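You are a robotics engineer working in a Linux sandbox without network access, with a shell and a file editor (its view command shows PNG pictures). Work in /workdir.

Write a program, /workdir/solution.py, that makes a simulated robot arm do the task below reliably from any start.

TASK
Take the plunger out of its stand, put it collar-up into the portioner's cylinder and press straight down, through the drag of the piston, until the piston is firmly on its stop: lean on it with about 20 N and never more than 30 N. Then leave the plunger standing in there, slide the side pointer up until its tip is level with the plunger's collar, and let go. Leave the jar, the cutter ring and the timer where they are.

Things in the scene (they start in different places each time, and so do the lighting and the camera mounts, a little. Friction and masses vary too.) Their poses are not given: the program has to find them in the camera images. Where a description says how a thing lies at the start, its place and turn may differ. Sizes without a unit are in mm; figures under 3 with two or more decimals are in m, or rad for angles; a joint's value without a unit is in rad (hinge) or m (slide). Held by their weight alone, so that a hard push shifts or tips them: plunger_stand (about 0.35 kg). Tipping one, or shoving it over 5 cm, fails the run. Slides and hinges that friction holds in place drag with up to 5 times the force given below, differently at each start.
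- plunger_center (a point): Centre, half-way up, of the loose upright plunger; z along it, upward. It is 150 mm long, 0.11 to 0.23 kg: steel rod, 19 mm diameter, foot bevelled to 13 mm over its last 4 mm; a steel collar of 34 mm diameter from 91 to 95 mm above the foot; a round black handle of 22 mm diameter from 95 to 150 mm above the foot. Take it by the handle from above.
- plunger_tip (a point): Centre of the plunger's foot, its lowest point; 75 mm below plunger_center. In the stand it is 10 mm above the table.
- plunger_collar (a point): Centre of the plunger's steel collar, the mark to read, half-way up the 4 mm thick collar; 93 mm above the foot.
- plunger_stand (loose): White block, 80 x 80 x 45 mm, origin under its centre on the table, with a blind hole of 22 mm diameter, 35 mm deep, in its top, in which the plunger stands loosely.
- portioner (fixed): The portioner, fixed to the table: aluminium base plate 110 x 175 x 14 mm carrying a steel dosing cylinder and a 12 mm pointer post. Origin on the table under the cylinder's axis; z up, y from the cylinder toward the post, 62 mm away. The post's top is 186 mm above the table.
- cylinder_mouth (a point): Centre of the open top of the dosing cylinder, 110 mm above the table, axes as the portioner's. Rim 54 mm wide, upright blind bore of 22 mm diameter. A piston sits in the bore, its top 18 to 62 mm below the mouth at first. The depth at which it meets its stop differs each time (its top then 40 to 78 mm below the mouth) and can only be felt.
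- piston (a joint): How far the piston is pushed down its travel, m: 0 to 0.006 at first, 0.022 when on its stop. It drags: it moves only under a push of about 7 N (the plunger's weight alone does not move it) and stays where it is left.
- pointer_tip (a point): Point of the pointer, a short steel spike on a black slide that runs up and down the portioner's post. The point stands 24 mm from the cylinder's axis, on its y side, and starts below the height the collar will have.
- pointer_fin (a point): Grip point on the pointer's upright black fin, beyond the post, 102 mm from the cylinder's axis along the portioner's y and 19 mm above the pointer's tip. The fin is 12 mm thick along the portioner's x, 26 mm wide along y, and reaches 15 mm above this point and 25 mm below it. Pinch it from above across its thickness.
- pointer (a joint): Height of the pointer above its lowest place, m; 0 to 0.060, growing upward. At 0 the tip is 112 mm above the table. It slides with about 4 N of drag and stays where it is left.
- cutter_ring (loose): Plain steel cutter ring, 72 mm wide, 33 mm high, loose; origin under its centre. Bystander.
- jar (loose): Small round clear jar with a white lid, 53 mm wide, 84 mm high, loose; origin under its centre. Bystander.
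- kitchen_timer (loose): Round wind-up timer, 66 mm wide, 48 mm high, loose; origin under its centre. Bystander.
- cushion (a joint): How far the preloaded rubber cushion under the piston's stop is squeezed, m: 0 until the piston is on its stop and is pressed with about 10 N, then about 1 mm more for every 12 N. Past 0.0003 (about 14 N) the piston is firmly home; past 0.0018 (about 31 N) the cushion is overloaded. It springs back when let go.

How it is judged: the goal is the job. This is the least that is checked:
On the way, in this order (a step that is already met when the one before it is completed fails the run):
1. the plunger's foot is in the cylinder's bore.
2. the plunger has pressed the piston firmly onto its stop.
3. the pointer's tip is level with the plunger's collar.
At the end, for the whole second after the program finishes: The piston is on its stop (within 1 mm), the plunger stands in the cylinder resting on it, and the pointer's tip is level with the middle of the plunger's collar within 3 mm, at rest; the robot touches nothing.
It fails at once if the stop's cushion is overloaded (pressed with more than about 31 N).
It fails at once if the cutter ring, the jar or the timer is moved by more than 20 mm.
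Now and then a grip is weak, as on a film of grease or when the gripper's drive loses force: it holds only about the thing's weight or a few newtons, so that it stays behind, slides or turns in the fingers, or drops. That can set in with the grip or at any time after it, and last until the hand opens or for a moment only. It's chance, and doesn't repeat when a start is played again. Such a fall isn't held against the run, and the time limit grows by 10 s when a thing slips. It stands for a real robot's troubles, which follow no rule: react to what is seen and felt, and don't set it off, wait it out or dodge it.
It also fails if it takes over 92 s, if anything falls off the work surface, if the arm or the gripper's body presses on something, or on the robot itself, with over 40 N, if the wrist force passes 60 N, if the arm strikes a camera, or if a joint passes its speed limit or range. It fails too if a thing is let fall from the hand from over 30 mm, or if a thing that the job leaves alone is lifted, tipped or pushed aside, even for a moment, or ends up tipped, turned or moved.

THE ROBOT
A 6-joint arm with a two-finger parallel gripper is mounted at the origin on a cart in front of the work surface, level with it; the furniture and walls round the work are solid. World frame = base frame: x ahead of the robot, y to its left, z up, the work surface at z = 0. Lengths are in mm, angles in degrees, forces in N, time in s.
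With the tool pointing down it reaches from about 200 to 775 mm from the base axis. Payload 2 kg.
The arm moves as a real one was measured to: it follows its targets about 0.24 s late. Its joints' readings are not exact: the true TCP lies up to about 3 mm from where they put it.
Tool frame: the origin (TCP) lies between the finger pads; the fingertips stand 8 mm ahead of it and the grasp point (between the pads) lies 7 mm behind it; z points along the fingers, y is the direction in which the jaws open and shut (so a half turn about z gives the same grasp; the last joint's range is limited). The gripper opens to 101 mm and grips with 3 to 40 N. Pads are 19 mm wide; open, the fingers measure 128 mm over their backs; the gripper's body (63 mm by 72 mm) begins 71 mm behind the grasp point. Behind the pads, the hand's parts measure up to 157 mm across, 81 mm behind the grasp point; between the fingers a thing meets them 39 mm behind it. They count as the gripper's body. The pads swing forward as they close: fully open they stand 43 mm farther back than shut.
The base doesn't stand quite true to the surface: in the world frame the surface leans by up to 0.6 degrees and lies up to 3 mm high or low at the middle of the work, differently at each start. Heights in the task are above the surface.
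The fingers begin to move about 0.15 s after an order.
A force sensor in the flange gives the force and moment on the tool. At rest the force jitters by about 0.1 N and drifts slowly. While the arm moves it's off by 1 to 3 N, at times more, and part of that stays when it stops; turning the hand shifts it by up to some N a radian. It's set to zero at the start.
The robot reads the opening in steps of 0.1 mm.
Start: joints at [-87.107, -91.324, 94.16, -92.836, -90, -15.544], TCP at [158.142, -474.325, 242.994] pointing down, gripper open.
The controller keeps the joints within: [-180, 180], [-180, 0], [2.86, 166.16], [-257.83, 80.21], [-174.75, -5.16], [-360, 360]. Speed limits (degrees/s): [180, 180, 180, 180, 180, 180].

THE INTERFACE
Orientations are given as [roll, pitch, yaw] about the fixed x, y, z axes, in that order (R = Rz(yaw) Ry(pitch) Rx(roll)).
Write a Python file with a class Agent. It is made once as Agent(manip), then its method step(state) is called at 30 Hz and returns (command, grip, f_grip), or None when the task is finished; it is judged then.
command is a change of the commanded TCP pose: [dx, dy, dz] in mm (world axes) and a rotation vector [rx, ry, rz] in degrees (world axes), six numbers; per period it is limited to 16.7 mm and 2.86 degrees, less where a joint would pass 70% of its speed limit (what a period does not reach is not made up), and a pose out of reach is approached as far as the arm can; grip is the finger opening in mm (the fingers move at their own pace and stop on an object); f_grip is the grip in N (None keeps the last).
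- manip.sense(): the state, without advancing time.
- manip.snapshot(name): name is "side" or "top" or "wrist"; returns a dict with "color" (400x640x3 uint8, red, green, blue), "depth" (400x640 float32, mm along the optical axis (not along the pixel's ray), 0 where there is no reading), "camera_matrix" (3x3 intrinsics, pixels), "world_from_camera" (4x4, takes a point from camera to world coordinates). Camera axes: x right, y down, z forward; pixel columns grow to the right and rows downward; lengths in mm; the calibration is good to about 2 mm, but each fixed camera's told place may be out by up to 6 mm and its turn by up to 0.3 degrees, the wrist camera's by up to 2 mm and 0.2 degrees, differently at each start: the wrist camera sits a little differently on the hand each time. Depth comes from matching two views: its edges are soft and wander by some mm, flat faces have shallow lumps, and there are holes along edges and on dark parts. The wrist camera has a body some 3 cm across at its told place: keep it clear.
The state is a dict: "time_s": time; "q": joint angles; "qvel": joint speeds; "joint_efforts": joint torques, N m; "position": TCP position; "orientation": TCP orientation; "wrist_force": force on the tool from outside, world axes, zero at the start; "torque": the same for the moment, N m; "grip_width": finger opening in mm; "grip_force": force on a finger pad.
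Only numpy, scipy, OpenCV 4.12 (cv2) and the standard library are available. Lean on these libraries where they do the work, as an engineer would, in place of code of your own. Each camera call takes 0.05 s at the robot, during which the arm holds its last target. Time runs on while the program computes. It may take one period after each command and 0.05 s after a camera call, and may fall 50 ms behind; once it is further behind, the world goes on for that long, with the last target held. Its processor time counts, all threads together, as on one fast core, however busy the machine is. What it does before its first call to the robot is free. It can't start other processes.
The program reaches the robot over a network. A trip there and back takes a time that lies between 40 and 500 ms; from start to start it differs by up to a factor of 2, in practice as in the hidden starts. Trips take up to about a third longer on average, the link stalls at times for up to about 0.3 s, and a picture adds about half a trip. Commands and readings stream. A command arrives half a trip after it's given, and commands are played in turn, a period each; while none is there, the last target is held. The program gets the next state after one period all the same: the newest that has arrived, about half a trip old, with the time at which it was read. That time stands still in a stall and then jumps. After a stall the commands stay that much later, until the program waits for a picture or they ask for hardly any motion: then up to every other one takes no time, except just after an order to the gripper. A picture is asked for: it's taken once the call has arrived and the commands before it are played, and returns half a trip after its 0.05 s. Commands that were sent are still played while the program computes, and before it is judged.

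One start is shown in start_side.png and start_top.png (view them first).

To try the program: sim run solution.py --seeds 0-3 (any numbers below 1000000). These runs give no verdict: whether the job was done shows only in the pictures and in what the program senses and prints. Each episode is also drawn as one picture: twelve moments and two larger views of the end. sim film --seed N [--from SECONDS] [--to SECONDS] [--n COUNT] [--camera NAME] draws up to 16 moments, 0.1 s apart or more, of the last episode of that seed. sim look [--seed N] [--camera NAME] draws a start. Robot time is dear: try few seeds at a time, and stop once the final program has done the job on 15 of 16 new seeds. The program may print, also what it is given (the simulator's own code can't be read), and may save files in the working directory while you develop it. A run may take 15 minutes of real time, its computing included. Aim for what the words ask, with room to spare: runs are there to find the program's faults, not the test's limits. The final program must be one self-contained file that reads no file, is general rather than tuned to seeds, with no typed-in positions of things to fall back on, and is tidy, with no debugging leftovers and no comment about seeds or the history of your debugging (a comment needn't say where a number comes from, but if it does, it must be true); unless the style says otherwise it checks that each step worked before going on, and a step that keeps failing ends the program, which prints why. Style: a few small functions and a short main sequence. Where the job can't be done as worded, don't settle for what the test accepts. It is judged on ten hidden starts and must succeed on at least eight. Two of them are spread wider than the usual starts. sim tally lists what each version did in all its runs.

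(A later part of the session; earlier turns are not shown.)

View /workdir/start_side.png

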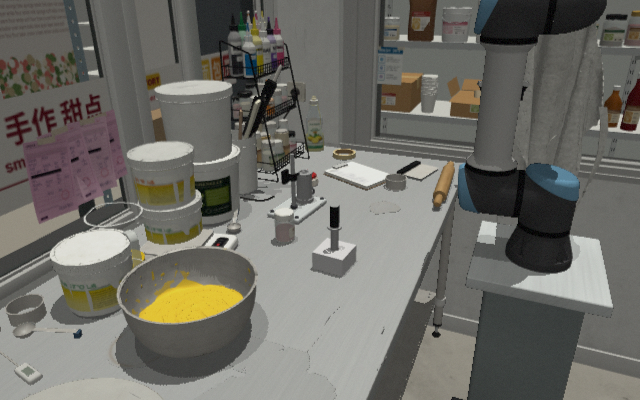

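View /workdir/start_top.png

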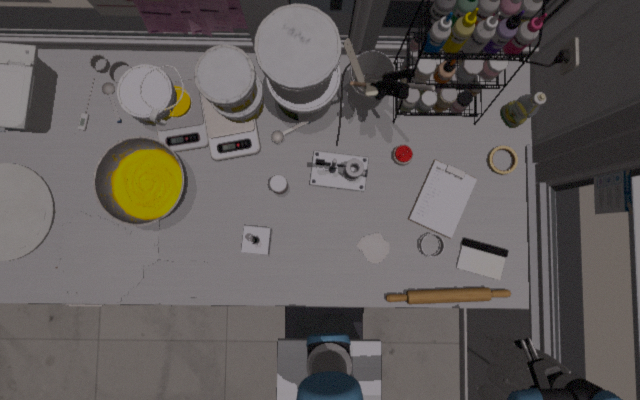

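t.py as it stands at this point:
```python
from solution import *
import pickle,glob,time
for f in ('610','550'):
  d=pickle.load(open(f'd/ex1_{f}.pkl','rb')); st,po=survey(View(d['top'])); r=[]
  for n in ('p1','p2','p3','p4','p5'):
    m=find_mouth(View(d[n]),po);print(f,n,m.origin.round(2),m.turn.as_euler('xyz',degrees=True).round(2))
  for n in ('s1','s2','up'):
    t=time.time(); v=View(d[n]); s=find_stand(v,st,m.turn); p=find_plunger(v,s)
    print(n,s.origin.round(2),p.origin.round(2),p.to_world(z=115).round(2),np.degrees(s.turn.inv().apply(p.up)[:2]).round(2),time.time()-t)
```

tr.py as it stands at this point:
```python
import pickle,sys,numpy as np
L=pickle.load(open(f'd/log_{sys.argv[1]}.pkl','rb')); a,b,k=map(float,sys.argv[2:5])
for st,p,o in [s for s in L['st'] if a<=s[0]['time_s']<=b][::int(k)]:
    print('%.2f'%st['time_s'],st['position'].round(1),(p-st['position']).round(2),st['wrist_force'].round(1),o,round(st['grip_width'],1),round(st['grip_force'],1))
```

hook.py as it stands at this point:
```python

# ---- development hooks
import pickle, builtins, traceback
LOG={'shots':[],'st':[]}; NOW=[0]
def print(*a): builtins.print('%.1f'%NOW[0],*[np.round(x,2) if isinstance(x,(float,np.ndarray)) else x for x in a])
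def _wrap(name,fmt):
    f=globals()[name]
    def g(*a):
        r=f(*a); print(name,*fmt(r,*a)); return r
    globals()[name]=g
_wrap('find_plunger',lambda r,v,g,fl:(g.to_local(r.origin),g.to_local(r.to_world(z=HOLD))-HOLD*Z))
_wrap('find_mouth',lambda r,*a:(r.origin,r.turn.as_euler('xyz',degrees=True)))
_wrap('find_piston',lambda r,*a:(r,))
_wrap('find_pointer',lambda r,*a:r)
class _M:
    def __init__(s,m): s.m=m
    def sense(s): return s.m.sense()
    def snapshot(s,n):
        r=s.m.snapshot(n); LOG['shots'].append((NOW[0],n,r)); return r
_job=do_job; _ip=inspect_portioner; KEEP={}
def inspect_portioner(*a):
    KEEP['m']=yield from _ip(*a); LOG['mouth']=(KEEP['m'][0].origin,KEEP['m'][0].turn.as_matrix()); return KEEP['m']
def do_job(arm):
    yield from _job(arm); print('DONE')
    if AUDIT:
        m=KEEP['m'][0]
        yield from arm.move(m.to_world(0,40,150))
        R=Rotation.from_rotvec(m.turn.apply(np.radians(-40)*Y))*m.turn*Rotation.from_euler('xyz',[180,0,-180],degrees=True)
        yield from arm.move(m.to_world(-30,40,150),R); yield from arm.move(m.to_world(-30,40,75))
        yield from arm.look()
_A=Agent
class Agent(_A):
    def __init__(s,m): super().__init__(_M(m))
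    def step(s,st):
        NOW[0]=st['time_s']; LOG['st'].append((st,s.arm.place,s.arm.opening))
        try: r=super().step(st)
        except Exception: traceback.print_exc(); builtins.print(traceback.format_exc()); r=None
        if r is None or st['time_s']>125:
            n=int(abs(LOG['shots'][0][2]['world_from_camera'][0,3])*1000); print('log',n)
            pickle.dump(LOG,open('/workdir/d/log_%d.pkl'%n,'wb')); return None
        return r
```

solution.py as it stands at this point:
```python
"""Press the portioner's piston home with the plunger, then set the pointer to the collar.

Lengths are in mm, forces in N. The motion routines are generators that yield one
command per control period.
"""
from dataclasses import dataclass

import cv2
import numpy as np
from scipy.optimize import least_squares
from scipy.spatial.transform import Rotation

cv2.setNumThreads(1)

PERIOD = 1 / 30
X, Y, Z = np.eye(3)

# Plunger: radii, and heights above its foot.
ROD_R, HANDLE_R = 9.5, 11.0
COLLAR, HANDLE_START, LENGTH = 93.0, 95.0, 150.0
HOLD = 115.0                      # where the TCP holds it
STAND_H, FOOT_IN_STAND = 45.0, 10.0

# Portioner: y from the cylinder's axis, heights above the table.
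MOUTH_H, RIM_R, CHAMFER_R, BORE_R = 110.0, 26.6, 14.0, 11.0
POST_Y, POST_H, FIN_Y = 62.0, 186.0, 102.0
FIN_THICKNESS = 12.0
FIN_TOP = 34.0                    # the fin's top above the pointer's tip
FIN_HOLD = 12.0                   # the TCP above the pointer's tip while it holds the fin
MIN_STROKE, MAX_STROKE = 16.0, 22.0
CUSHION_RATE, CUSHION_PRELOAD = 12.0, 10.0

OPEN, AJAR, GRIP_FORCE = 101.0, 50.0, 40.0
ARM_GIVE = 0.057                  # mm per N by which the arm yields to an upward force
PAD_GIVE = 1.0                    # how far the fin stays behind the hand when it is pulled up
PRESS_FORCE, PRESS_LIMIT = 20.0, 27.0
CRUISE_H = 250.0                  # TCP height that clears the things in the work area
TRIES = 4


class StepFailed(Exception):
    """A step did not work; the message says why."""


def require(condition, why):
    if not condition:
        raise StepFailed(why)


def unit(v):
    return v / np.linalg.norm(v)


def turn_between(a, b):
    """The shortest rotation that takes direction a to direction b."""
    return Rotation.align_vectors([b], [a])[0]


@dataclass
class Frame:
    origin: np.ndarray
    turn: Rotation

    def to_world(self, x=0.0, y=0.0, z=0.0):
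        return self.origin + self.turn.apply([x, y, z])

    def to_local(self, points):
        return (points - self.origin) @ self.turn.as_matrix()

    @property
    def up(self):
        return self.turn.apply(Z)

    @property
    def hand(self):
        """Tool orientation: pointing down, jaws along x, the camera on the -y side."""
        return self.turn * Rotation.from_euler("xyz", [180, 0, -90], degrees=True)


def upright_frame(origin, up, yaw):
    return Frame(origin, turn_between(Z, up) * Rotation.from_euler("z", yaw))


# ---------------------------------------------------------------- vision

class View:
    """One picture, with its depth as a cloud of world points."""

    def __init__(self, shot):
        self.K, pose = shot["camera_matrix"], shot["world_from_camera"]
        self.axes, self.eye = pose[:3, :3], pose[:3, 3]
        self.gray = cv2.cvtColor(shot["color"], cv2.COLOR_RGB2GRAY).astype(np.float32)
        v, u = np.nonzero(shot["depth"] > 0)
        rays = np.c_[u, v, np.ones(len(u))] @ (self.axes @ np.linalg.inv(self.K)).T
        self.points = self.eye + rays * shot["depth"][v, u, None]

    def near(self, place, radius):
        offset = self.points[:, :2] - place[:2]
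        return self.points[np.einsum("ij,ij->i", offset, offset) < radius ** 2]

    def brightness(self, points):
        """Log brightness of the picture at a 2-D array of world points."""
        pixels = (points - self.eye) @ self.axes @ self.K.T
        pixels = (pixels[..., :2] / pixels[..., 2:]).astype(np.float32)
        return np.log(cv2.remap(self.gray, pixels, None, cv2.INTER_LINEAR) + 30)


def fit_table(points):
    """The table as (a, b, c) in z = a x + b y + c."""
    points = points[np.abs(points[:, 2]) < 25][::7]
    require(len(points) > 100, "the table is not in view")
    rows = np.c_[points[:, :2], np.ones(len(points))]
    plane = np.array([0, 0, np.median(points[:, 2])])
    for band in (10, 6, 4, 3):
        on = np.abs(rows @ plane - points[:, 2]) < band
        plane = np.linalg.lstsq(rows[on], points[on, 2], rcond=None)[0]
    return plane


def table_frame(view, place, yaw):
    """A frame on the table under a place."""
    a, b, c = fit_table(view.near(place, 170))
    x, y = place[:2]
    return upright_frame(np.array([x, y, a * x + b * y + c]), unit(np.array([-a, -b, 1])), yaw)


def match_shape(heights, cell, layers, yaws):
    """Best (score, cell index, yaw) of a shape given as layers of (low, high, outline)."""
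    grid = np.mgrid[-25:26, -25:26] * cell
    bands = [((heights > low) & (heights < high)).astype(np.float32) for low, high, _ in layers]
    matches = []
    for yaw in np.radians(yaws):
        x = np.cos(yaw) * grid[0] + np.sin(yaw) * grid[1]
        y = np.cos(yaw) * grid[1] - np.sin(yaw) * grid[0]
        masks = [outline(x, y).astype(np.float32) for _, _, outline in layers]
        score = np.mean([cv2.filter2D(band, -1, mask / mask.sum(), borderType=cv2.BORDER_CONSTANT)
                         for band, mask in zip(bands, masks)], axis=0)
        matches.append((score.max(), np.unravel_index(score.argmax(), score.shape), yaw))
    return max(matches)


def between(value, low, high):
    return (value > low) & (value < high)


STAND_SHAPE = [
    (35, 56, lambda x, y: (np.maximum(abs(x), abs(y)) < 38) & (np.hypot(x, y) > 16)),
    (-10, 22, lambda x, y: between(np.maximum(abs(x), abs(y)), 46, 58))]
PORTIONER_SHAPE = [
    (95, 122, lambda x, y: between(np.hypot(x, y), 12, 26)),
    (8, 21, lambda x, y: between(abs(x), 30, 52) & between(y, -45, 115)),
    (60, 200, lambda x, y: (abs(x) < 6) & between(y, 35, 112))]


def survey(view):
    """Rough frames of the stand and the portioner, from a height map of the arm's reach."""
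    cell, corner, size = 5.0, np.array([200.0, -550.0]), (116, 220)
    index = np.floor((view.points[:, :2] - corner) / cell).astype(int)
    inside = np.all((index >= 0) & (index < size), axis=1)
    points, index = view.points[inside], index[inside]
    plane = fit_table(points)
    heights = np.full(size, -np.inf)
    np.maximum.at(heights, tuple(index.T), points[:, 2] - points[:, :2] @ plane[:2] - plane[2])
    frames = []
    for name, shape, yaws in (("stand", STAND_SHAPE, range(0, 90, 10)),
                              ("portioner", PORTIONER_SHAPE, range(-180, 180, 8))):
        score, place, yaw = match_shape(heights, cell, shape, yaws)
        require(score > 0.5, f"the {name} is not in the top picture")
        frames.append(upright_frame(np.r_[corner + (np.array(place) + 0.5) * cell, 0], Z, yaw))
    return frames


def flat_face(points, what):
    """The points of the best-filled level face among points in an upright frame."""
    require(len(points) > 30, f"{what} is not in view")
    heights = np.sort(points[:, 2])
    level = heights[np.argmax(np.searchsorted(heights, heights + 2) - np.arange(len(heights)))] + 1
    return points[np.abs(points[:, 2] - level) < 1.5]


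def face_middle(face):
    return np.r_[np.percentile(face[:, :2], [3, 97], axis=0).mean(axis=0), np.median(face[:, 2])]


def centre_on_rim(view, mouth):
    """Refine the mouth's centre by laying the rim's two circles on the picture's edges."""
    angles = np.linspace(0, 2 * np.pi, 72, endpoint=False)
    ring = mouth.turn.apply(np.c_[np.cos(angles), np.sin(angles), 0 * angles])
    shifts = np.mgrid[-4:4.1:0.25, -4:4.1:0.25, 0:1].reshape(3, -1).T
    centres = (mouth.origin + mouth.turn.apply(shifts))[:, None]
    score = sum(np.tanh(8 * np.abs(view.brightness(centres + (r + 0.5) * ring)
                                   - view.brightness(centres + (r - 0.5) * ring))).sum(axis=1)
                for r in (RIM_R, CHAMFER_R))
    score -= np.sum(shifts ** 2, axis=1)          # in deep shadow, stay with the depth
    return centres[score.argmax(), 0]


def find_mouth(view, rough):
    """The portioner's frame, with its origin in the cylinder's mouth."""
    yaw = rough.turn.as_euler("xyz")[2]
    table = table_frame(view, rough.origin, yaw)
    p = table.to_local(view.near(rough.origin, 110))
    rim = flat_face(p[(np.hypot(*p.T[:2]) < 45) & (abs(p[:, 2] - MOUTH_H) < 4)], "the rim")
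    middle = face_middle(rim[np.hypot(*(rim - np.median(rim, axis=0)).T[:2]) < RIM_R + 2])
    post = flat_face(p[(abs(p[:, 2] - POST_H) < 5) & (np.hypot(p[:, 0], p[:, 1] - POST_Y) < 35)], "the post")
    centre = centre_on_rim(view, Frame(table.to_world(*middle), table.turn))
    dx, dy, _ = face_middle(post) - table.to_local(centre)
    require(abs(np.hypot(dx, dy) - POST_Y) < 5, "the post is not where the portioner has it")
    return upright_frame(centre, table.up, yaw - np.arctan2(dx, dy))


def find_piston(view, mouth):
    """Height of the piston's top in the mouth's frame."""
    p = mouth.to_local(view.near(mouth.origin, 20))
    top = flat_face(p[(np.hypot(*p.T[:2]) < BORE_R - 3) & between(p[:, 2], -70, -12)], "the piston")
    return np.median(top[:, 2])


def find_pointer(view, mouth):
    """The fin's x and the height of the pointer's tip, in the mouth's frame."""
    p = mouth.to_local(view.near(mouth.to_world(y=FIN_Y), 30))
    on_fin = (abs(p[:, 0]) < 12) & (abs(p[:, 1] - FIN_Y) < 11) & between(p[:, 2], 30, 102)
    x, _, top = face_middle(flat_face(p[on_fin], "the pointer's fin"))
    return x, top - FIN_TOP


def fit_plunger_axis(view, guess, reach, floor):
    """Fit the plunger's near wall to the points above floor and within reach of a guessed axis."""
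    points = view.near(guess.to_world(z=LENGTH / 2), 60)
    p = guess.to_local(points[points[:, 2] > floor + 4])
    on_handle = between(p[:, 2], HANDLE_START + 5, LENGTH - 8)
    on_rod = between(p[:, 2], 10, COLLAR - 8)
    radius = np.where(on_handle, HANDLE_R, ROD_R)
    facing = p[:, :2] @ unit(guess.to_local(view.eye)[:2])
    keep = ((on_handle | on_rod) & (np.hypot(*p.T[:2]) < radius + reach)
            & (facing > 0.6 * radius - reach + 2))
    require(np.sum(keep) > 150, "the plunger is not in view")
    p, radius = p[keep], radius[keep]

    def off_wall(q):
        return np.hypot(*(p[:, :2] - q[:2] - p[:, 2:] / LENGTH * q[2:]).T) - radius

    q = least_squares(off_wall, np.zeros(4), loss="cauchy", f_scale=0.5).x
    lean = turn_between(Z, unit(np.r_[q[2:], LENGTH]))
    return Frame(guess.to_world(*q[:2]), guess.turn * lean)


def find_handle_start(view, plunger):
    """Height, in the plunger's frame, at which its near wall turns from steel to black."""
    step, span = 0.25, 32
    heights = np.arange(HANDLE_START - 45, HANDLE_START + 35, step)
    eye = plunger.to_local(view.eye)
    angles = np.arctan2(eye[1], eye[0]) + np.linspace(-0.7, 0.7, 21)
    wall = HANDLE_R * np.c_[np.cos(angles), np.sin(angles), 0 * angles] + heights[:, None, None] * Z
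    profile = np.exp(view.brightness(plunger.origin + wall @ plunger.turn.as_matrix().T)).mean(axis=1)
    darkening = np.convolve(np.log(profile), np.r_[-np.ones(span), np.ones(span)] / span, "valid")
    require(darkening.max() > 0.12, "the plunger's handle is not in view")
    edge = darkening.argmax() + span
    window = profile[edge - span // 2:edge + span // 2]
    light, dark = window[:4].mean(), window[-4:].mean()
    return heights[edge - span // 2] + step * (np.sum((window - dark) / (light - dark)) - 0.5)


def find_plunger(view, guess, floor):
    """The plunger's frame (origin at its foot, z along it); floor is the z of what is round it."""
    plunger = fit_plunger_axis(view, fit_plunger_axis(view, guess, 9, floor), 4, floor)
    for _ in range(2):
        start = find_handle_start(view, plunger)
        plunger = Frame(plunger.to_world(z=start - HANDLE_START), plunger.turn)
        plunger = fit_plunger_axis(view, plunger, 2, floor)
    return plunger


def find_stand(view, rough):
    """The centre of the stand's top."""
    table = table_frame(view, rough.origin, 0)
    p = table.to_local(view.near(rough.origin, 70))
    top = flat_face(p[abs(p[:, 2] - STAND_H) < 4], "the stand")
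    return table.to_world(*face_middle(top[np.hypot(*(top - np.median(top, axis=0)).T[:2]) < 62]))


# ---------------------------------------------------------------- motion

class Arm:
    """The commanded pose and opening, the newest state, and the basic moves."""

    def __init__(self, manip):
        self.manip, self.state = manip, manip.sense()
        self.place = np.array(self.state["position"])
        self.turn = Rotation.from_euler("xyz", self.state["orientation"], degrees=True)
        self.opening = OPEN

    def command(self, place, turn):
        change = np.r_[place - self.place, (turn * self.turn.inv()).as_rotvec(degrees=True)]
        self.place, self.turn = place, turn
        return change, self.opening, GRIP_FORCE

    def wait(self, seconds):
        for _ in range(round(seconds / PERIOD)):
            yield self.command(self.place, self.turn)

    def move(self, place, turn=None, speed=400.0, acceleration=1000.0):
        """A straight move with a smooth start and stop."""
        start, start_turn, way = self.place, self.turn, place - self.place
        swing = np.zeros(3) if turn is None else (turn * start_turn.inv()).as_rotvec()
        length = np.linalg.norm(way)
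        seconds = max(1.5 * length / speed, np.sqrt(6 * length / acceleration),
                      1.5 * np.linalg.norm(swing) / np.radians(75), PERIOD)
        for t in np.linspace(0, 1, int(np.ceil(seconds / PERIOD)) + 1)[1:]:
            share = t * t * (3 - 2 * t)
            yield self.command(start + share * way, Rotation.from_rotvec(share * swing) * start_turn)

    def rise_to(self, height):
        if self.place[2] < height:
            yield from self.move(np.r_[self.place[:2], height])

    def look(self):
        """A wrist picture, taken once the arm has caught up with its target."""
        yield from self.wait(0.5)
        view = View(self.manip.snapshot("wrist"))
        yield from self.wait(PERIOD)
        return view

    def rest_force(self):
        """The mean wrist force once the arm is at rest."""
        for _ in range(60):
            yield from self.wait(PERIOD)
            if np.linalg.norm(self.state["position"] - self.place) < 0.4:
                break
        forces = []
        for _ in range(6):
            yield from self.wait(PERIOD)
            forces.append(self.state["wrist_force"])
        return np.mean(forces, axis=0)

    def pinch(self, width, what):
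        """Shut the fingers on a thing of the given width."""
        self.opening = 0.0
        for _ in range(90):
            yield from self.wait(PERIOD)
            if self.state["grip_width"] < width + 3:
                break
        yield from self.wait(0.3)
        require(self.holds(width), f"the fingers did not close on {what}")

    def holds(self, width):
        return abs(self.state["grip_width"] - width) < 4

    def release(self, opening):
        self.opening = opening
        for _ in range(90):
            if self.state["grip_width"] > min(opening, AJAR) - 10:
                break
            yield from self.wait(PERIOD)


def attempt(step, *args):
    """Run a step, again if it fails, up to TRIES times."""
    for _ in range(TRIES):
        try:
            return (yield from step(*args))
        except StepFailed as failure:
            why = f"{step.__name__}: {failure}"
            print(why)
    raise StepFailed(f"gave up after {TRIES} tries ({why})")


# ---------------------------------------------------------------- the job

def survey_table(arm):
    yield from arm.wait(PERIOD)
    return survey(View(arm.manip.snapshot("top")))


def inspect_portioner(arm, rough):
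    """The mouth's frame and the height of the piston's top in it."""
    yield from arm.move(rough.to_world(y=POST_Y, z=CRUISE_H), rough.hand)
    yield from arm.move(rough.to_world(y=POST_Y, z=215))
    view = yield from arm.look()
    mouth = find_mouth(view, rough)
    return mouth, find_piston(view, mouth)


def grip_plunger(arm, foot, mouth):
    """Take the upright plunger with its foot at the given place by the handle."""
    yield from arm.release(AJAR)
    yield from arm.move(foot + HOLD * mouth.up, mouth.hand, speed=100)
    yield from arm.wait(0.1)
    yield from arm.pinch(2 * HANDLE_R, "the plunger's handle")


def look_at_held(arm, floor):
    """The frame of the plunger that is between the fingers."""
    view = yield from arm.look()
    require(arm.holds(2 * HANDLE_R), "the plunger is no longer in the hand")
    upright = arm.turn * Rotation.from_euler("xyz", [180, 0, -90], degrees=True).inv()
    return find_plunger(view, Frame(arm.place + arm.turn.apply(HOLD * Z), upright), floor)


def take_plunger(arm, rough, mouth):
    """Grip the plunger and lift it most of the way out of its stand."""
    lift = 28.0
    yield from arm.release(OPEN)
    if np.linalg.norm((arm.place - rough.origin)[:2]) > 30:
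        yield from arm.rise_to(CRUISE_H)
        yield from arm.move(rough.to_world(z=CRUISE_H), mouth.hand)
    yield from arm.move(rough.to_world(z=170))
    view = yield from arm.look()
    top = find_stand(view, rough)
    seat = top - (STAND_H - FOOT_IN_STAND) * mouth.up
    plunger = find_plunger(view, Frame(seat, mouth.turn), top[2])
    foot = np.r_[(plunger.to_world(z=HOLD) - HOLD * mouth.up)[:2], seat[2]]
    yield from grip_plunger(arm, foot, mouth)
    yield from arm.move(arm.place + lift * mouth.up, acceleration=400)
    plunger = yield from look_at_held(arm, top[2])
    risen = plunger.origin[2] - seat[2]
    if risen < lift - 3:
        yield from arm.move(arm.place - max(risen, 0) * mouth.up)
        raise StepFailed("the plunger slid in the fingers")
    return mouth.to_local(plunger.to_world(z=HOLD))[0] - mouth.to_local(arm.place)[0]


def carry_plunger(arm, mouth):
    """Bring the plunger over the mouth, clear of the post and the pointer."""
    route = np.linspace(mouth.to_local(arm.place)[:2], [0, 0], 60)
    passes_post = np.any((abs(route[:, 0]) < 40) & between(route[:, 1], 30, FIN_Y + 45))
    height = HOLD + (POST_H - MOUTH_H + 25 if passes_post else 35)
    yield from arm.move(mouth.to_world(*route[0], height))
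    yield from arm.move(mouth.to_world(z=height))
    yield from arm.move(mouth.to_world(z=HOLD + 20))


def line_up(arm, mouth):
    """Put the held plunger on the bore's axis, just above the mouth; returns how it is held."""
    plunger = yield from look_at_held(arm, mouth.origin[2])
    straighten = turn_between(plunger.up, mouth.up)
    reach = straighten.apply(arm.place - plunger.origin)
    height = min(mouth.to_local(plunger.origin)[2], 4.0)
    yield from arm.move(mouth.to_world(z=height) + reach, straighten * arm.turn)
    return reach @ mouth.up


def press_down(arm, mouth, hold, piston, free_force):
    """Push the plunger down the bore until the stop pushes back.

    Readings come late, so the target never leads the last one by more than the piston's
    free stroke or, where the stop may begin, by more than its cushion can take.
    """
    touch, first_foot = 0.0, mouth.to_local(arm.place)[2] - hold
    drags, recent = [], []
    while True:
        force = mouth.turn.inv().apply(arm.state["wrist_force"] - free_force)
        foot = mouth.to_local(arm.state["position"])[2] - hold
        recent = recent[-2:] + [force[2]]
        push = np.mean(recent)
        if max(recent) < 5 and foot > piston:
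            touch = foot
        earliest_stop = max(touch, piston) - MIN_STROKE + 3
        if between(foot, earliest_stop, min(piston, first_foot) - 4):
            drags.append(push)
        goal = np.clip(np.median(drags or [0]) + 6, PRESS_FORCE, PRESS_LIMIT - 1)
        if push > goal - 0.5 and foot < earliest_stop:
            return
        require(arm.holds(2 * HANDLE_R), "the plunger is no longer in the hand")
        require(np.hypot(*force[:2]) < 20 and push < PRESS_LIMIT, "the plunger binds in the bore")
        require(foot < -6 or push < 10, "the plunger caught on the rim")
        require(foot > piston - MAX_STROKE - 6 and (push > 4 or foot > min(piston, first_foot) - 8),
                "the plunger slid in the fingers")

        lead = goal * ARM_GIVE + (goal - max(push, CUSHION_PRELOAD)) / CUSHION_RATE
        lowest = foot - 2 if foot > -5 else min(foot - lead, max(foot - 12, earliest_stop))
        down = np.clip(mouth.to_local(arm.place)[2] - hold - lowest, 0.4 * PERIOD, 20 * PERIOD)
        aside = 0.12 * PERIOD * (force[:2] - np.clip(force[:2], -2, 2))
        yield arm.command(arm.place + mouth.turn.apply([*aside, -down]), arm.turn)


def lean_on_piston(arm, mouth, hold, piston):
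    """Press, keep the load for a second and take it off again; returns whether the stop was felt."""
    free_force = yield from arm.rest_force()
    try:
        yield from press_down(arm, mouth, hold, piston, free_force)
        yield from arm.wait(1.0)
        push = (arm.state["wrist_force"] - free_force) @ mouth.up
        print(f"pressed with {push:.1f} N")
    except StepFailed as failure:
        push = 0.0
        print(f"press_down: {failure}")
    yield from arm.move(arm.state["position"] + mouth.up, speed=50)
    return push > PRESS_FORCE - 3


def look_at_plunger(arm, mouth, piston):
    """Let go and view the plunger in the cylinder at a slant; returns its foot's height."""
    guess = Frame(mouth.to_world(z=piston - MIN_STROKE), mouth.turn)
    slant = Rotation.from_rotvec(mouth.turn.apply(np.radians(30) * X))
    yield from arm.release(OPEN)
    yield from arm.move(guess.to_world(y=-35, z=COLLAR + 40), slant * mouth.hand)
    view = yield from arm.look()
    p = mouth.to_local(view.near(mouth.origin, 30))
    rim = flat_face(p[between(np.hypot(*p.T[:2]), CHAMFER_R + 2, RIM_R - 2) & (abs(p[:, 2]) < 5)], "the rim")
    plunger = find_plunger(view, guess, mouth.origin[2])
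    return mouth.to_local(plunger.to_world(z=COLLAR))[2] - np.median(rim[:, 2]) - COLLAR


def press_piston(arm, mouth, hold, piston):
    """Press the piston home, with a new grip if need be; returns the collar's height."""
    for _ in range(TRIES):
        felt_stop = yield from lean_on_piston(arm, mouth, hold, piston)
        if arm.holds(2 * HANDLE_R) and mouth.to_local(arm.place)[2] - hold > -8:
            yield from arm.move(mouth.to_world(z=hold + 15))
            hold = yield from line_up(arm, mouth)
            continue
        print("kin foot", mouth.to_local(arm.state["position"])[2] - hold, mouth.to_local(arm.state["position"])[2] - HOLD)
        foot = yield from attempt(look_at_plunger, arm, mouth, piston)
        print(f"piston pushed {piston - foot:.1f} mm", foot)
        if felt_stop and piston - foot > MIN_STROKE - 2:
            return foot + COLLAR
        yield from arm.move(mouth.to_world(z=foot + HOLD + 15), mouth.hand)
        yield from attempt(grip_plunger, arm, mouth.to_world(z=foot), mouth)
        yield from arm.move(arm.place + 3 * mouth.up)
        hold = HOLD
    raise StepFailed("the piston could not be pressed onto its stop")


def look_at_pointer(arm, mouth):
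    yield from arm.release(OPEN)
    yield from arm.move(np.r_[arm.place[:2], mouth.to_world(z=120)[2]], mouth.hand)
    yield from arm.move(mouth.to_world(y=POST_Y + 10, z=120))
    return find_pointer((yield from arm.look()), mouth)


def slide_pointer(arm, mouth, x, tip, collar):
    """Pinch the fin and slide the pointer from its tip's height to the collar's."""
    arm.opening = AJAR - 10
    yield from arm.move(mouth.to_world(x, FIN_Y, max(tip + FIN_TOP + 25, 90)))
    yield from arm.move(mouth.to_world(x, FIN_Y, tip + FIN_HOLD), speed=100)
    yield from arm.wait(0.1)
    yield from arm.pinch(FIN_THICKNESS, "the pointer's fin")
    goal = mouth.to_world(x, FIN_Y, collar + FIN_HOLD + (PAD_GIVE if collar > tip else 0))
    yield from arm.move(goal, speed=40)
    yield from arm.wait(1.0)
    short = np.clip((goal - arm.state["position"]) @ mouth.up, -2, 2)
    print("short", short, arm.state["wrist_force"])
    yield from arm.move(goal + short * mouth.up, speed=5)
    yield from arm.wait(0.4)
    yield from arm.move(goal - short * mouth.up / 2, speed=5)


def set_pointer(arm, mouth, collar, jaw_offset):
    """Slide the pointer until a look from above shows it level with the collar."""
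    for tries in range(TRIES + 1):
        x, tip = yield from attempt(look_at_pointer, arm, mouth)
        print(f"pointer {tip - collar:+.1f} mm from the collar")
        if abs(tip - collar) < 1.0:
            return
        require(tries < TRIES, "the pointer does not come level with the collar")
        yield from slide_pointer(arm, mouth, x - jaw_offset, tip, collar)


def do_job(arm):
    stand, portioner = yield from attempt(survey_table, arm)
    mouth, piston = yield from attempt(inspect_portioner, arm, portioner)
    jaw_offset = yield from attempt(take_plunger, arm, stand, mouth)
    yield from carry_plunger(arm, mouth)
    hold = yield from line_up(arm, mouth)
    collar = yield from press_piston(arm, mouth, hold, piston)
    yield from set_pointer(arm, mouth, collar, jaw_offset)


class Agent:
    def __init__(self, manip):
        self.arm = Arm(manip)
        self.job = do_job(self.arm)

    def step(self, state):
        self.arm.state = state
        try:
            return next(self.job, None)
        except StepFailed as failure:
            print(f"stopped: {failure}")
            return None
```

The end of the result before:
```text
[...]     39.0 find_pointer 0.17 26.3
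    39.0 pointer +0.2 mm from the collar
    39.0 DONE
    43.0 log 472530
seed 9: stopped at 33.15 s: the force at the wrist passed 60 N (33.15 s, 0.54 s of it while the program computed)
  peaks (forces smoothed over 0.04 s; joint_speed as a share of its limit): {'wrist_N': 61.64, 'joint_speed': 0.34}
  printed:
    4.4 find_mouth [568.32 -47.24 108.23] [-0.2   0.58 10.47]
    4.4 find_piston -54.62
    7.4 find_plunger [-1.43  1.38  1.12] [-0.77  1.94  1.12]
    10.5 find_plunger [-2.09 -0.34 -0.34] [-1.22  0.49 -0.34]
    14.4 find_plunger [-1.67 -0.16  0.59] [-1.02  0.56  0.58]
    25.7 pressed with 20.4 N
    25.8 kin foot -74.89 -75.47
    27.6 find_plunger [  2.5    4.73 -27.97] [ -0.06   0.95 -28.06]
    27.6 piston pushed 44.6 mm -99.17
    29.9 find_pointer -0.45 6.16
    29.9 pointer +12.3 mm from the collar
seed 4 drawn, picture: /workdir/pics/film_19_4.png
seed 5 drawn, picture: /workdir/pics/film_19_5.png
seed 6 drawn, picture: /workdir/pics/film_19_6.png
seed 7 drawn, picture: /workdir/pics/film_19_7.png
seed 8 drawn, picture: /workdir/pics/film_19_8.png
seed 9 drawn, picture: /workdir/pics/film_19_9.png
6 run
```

```bash
cd /workdir; python3 - <<'E'
import pickle,cv2,numpy as np
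o=[];p=[]
g=lambda im:(255*(im/255.)**.6).astype('u1')
for n in (502541,468951,486729,486794,472530):
    L=pickle.load(open(f'd/log_{n}.pkl','rb'))
    o.append(cv2.resize(g(L['shots'][5][2]['color'][80:330,280:440,::-1]),None,fx=2,fy=2,interpolation=2))
    p.append(cv2.resize(g(L['shots'][-1][2]['color'][60:310,220:380,::-1]),None,fx=2,fy=2,interpolation=2))
cv2.imwrite('m.png',np.vstack([np.hstack(o),np.hstack(p)]))
E
sim film --seed 9 --from 27 --to 27.6 --n 2 --camera wrist
```

View /workdir/m.png

```text
picture: /workdir/pics/part_0_9.png
```

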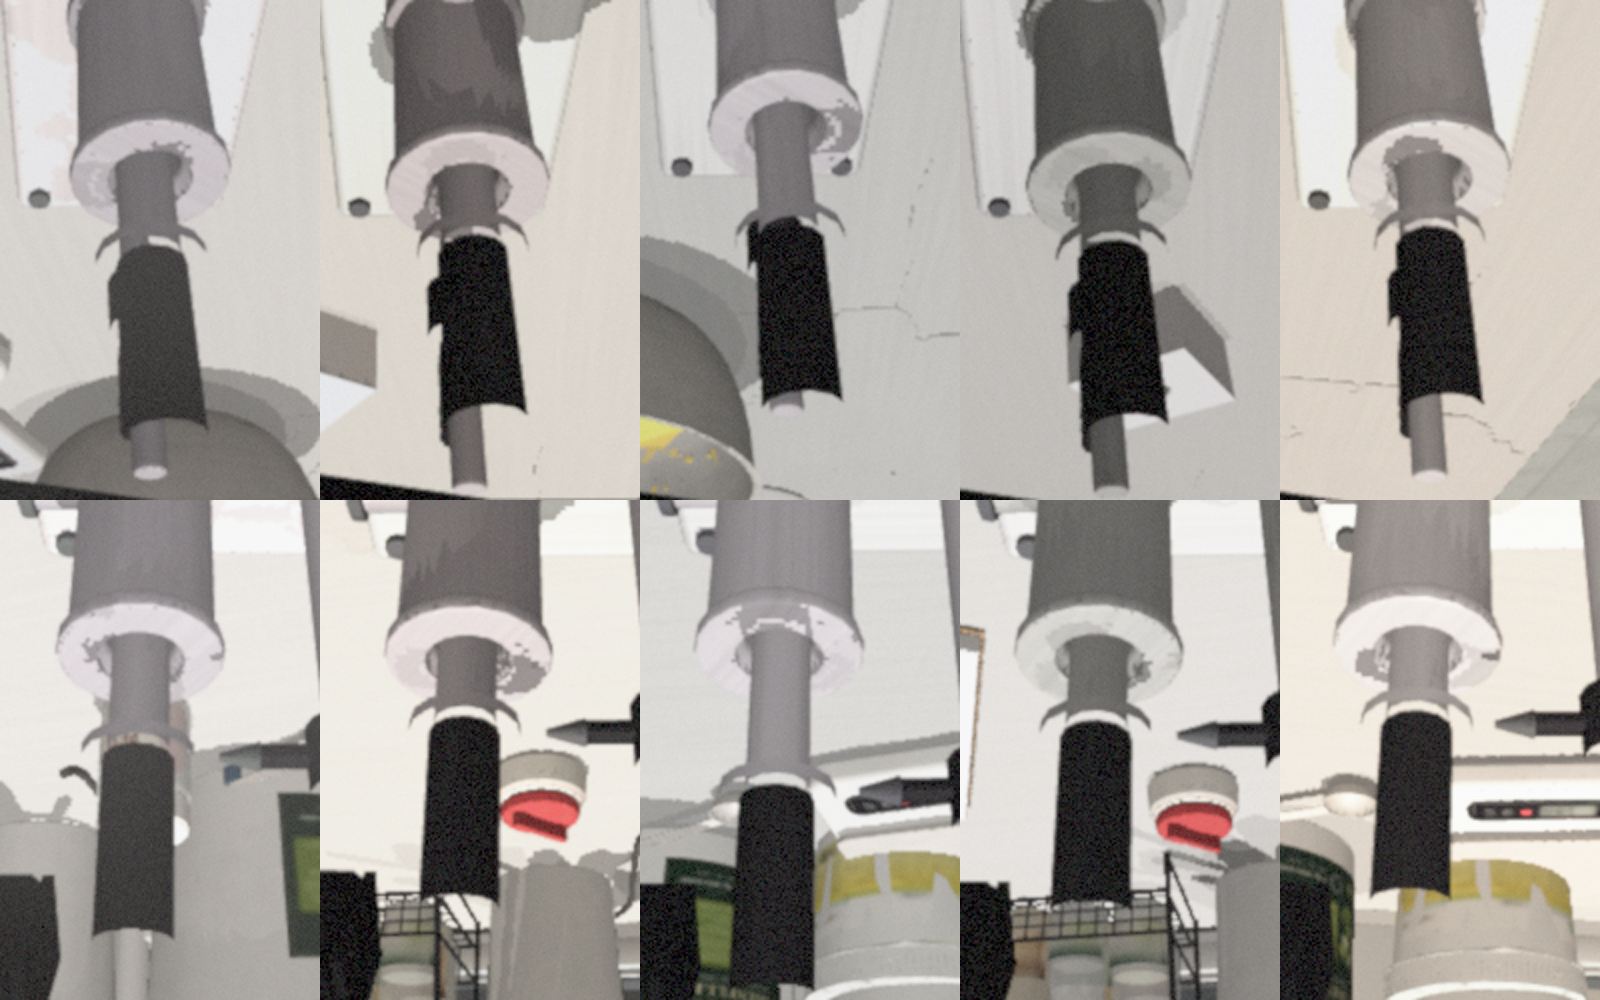

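```bash
cd /workdir; python3 - <<'E'
s=open('solution.py').read()
a=s.index('def find_handle_start'); b=s.index('def find_plunger')
s=s[:a]+'''def find_handle_start(view, plunger):
    """Height, in the plunger's frame, at which the black of its handle begins."""
    step = 0.2
    heights = np.arange(HANDLE_START - 45, LENGTH, step)
    eye = plunger.to_local(view.eye)
    angles = np.arctan2(eye[1], eye[0]) + np.linspace(-0.6, 0.6, 21)
    wall = HANDLE_R * np.c_[np.cos(angles), np.sin(angles), 0 * angles] + heights[:, None, None] * Z
    profile = view.brightness(plunger.origin + wall @ plunger.turn.as_matrix().T).mean(axis=1)
    shade = uniform_filter1d(profile, round(16 / step))
    darkest = shade.argmin()
    lighter = np.flatnonzero(profile[:darkest] > shade[darkest] + 0.25)
    require(len(lighter) > 20, "the plunger's handle is not in view")
    edge = slice(lighter[-1] - 10, lighter[-1] + 10)
    slope = gaussian_filter1d(np.exp(profile), 0.5 / step, order=1)
    return heights[edge][slope[edge].argmin()]


'''+s[b:]
s=s.replace("from scipy.optimize","from scipy.ndimage import gaussian_filter1d, uniform_filter1d\nfrom scipy.optimize")
s=s.replace("""    return mouth.to_local(plunger.to_world(z=COLLAR))[2] - np.median(rim[:, 2]) - COLLAR
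""","""    foot = mouth.to_local(plunger.to_world(z=COLLAR))[2] - np.median(rim[:, 2]) - COLLAR
    require(between(piston - foot, -4, MAX_STROKE + 3), "the plunger is not seen standing on the piston")
    return foot
""").replace("piston - foot > MIN_STROKE - 2","piston - foot > MIN_STROKE - 3")
open('solution.py','w').write(s)
E
cat > t.py <<'E'
from solution import *
import pickle,solution
o=[]
for n in (502541,468951,486729,486794,472530):
    L=pickle.load(open(f'd/log_{n}.pkl','rb')); m=Frame(L['mouth'][0],Rotation.from_matrix(L['mouth'][1])); S=L['shots']
    pis=find_piston(View(S[1][2]),m); r=[]
    for i in (3,4):
        st=min(L['st'],key=lambda s:abs(s[0]['time_s']-S[i][0])); g=Frame(st[1]-HOLD*m.up,m.turn)
        r.append(g.to_local(find_plunger(View(S[i][2]),g,45 if i==3 else m.origin[2]).origin)[2])
    res=[]
    for i in (5,-1):
        v=View(S[i][2]); p=m.to_local(v.near(m.origin,30)); rim=np.median(flat_face(p[between(np.hypot(*p.T[:2]),16,24.6)&(abs(p[:,2])<5)],'')[:,2])
        pl=find_plunger(v,Frame(m.to_world(z=pis-16),m.turn),m.origin[2]); c=m.to_local(pl.to_world(z=COLLAR)); res+=[rim,c[2]-rim]
    x,tip=find_pointer(View(S[-2][2]),m)
    p=m.to_local(v.near(m.to_world(y=102),30)); 
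    print(n,np.round(r,2),'rim,collar',np.round(res,2),'tip',round(tip,2),'stroke',round(pis-res[1]+93,1))
    # rectify the audit view onto the portioner's y-z plane
    yy,zz=np.meshgrid(np.arange(-25,55,.125),np.arange(c[2]+15,c[2]-15,-.125)); xx=np.where(yy<21,c[0],np.interp(0,[0,1],[0,0]))
    cx=m.to_local(Frame(m.to_world(),m.turn).origin)
    p=m.to_local(v.near(m.to_world(y=40),20)); arm_=p[(abs(p[:,1]-42)<5)&(abs(p[:,2]-c[2])<1.5)&(abs(p[:,0])<10)]; ax=np.median(arm_[:,0])+3.5
    xx=np.where(yy<21,c[0],ax)
    im=np.exp(v.brightness(m.origin+np.dstack([xx,yy,zz])@m.turn.as_matrix().T))-30
    im=cv2.cvtColor((255*(np.clip(im,0,255)/255)**.6).astype('u1'),8); im[120,::3]=(0,0,255); im[96,::8]=im[144,::8]=(255,0,0); o.append(im); print('  ax',ax,c)
o.append(o[-1]*0)
cv2.imwrite('m.png',np.vstack([np.hstack(o[i:i+2]) for i in (0,2,4)]))
for n in (492543,503760,475813,479368):
    L=pickle.load(open(f'd/log_{n}.pkl','rb')); S=L['shots']; v=View(S[1][2]); m=find_mouth(v,survey(View(S[0][2]))[1]); r=[]
    for i in (3,4,5):
        st=min(L['st'],key=lambda s:abs(s[0]['time_s']-S[i][0])); g=Frame(st[1]-HOLD*m.up,m.turn)
        r.append(g.to_local(find_plunger(View(S[i][2]),g,45 if i==3 else m.origin[2]).origin)[2])
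    print(n,np.round(r,2))
E
python3 t.py
```

View /workdir/m.png

```text
502541 [0.6 1.2] rim,collar [ 0.96 34.29  0.99 34.05] tip 35.57 stroke 15.6
  ax 1.6328857280267486 [ 2.77640259 -0.71695674 35.03711897]
468951 [0.2 1.2] rim,collar [ 0.69 25.1  -0.19 25.19] tip 26.36 stroke 18.9
  ax 2.0118078902984005 [ 2.31401673  1.21203626 24.99734961]
486729 [-0.2  1. ] rim,collar [1.800e-01 4.869e+01 2.000e-02 4.824e+01] tip 47.84 stroke 21.0
  ax -0.7088108725960183 [ 1.03800627 -0.30321258 48.26392614]
486794 [-0.   2.6] rim,collar [ 1.15 26.33  0.43 26.64] tip 27.5 stroke 16.1
  ax 0.5543560654306106 [ 1.53679513 -1.24528729 27.06878307]
472530 [-0.8  0.2] rim,collar [ 0.44 25.48 -0.42 25.75] tip 26.3 stroke 20.6
  ax -1.2507493159279353 [ 0.04657209 -0.94914645 25.32191941]
492543 [0.8  1.6  1.59]
503760 [2.6 0.2 3. ]
475813 [-0.4  0.6  0.6]
479368 [-0.8 -5.2 -4.8]
```

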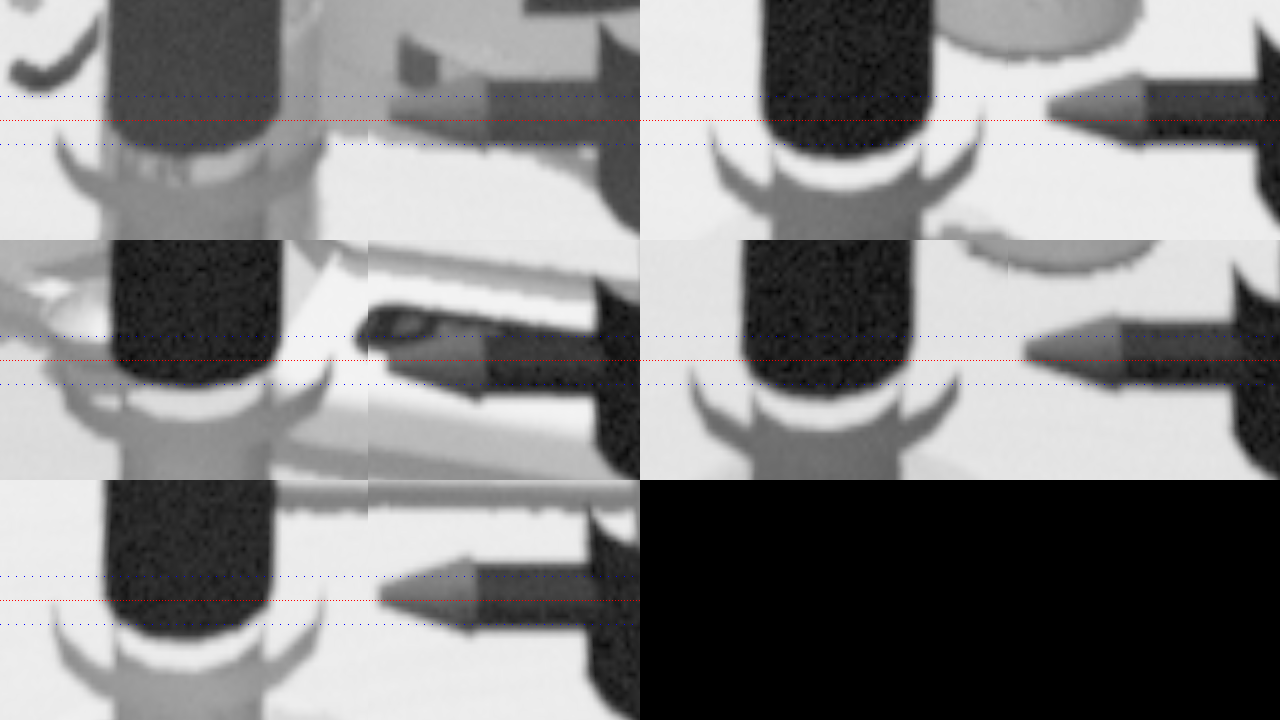

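```bash
cd /workdir; cat > t.py <<'E'
from solution import *
import pickle,solution
np.set_printoptions(linewidth=200,suppress=True)
for n,i in ((503760,2),(503760,3),(503760,4),(503760,5),(486794,3),(486794,4)):
    L=pickle.load(open(f'd/log_{n}.pkl','rb')); S=L['shots']; v=View(S[1][2]); m=find_mouth(v,survey(View(S[0][2]))[1])
    st=min(L['st'],key=lambda s:abs(s[0]['time_s']-S[i][0])); g=Frame(st[1]-HOLD*m.up,m.turn); view=View(S[i][2])
    if i==2: g=Frame(np.r_[st[1][:2],10],m.turn)
    plunger=find_plunger(view,g,45 if i<=3 else m.origin[2])
    heights = np.arange(70, 130, 2.)
    eye = plunger.to_local(view.eye)
    angles = np.arctan2(eye[1], eye[0]) + np.linspace(-0.6, 0.6, 21)
    wall = HANDLE_R * np.c_[np.cos(angles), np.sin(angles), 0 * angles] + heights[:, None, None] * Z
    print(n,i,g.to_local(plunger.origin).round(1),'eye',g.to_local(view.eye).round(2),(np.exp(view.brightness(plunger.origin + wall @ plunger.turn.as_matrix().T).mean(axis=1))-30).round().astype(int))
E
python3 t.py; python3 tr.py 486794 13 15 3
```

```text
503760 2 [ 1.5 -3.3 -0. ] eye [ 21.01 -80.92 326.02] [94 94 94 94 93 93 93 93 93 92 92 90 82 68 57 55 55 55 54 53 53 52 53 52 52 51 51 50 51 50]
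503760 3 [ 0.2 -0.3  2.6] eye [ 22.67 -81.45 280.14] [93 93 91 90 90 90 89 88 88 88 84 64 45 43 42 41 40 39 38 38 37 36 36 35 34 33 32 31 30 30]
503760 4 [0.7 0.  0.2] eye [ 22.7  -81.46 280.92] [81 84 86 86 85 84 83 83 83 84 83 81 72 47 36 35 35 34 34 33 33 32 32 31 31 30 30 29 28 28]
503760 5 [ 0.5 -1.1  3. ] eye [ 21.99 -81.1  281.79] [82 84 85 85 84 83 82 83 82 82 82 81 69 44 36 34 34 34 34 32 32 31 31 30 30 30 28 28 27 27]
486794 3 [ 0.2 -0.7 -0. ] eye [ 22.65 -81.45 280.17] [36 37 38 39 37 35 35 36 36 35 35 35 30 12  5  5  4  5  4  4  4  5  4  4  4  4  4  5  3  4]
486794 4 [ 0.  -0.5  2.6] eye [ 22.75 -81.48 282.99] [40 40 43 44 41 39 39 39 40 40 39 39 33 14  5  4  6  4  5  4  6  5  5  4  5  6  5  6  5  5]
13.02 [ 420.5 -145.1  322. ] [ 6.000e-02 -7.060e+00 -7.242e+01] [ 0.5 -1.6 -1.2] 0.0 20.6 35.2
13.12 [ 420.5 -149.4  317.8] [  0.1   -2.62 -75.4 ] [-0.2 -1.5 -0.2] 0.0 20.6 35.2
13.22 [ 420.6 -151.5  308.2] [ 1.000e-02 -5.300e-01 -6.632e+01] [-0.2 -1.6 -1.4] 0.0 20.6 35.2
13.31 [ 420.7 -152.2  297.6] [ -0.09   0.14 -55.78] [ 0.7 -2.1 -1.3] 0.0 20.6 35.2
13.42 [ 420.8 -152.5  281.7] [ -0.19   0.44 -39.82] [ 0.6 -1.6 -1.6] 0.0 20.6 35.2
13.53 [ 420.8 -152.4  265.9] [ -0.21   0.36 -24.1 ] [-0.2 -1.5 -2.3] 0.0 20.6 35.2
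13.58 [ 420.7 -152.3  258.8] [ -0.16   0.24 -16.91] [ 0.6 -1.9 -2.3] 0.0 20.6 35.2
14.04 [ 420.5 -151.9  242.2] [ 0.06 -0.05 -0.77] [ 0.4 -1.2 -2. ] 0.0 20.6 35.2
14.15 [ 420.5 -151.9  241.9] [ 0.01  0.14 -5.71] [ 0.4 -1.4 -1.9] 0.0 20.6 35.2
14.21 [ 420.5 -151.9  241.8] [ -0.06   0.41 -13.15] [ 0.2 -1.7 -1.8] 0.0 20.6 35.2
14.34 [ 420.5 -152.   241.4] [ -0.14   0.6  -17.99] [ 0.4 -1.8 -1.5] 0.0 20.6 35.2
14.41 [ 420.6 -152.   240.2] [ -0.16   0.62 -17.23] [ 0.5 -1.5 -1.3] 0.0 20.6 35.2
14.52 [ 420.5 -151.8  235.9] [ -0.13   0.48 -12.9 ] [-0.1 -1.1 -1.6] 0.0 20.6 35.2
14.65 [ 420.4 -151.5  229.1] [ 0.    0.17 -6.11] [-0.3 -1.3 -2.2] 0.0 20.6 35.2
14.74 [ 420.3 -151.4  226.1] [ 0.05  0.04 -3.09] [ 0.1 -1.5 -2. ] 0.0 20.6 35.2
14.84 [ 420.3 -151.3  224.4] [ 0.07 -0.03 -1.36] [ 0.5 -1.9 -1.7] 0.0 20.6 35.2
14.95 [ 420.3 -151.3  223.5] [ 0.07 -0.05 -0.48] [ 0.7 -1.9 -1.9] 0.0 20.6 35.2
```

```bash
cd /workdir; python3 - <<'E'
s=open('solution.py').read()
a=s.index('    shade = uniform'); b=s.index('def find_plunger')
s=s[:a]+'''    darkest = uniform_filter1d(profile, round(16 / step)).argmin()
    darkening = -gaussian_filter1d(profile, 0.8 / step, order=1) / step
    edges = find_peaks(darkening[:darkest], height=0.05)[0]
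    require(len(edges) > 0, "the plunger's handle is not in view")
    edge = slice(max(edges[-1] - 8, 0), edges[-1] + 8)
    slope = gaussian_filter1d(np.exp(profile), 0.5 / step, order=1)
    return heights[edge][slope[edge].argmin()]


'''+s[b:]
s=s.replace("np.arange(HANDLE_START - 45, LENGTH, step)","np.arange(HANDLE_START - 45, HANDLE_START + 40, step)")
s=s.replace("from scipy.spatial","from scipy.signal import find_peaks\nfrom scipy.spatial")
a=s.index('    def look(self)'); b=s.index('        forces = []')
s=s[:a]+'''    def settle(self):
        """Wait, two seconds at most, until the arm reports that it has reached its target."""
        for _ in range(60):
            yield from self.wait(PERIOD)
            if np.linalg.norm(self.state["position"] - self.place) < 0.5:
                return

    def look(self):
        yield from self.settle()
        view = View(self.manip.snapshot("wrist"))
        yield from self.wait(PERIOD)
        return view

    def rest_force(self):
        yield from self.settle()
'''+s[b:]
s=s.replace("    yield from arm.wait(0.1)\n    yield from arm.pinch","    yield from arm.pinch")
s=s.replace('''width."""
        self.opening = 0.0''','''width."""
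        yield from self.settle()
        self.opening = 0.0''')
s=s.replace("""    return x, top - FIN_TOP""","""    require(abs(x) < 5, "the pointer's fin is not where the portioner has it")
    return x, top - FIN_TOP""")
open('solution.py','w').write(s)
h=open('hook.py').read()
h=h.replace("LOG['shots'].append((NOW[0],n,r)); return r","LOG['shots'].append((NOW[0],n,r)); k=int(abs(LOG['shots'][0][2]['world_from_camera'][0,3])*1000); pickle.dump((NOW[0],n,r),open('/workdir/d/s_%d_%d.pkl'%(k,len(LOG['shots'])),'wb')); n=='top' and print('id',k); return r")
open('hook.py','w').write(h)
E
cat > t2.py <<'E'
from solution import *
import pickle,solution
for n in (502541,468951,486729,486794,472530,492543,503760,475813,479368):
    L=pickle.load(open(f'd/log_{n}.pkl','rb')); S=L['shots']; v=View(S[1][2]); m=find_mouth(v,survey(View(S[0][2]))[1]); pis=find_piston(v,m); r=[]
    for i in (3,4):
      for dz in (0,30,-8):
        st=min(L['st'],key=lambda s:abs(s[0]['time_s']-S[i][0])); g=Frame(st[1]-HOLD*m.up,m.turn)
        try: r.append(g.to_local(find_plunger(View(S[i][2]),Frame(g.to_world(z=dz),g.turn),45 if i==3 else m.origin[2]).origin)[2])
        except StepFailed: r.append(99)
    for dz in (-6,-16,-28):
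        r.append(m.to_local(find_plunger(View(S[5][2]),Frame(m.to_world(z=pis+dz),m.turn),m.origin[2]).to_world(z=93))[2])
    print(n,np.round(r,1))
E
python3 t2.py
```

```text
502541 [ 0.6  0.8  0.6  1.2  1.3  1.2 35.3 35.3 35.3]
468951 [ 0.2  0.2  0.2  1.2  1.2  1.2 25.8 25.8 25.8]
486729 [-0.2 -0.  -0.2  1.   1.   1.  48.9 48.9 48.9]
486794 [-0.  -0.  -0.   2.6  2.8  2.8 27.5 27.5 27.5]
472530 [-0.8 -0.7 -0.8  0.2  0.2  0.2 25.9 25.9 25.9]
492543 [ 0.8  0.8  0.8  1.6  1.6  1.6 17.1 17.1 17.1]
503760 [-0.6 -0.4 -0.6  0.2  0.4  0.2 36.9 36.9 36.9]
475813 [-0.4 -0.3 -0.4  0.6  0.6  0.6 22.  22.  22. ]
479368 [-0.8 -0.9 -0.8 -5.2 -5.2 -5.2 36.3 36.3 36.3]
```

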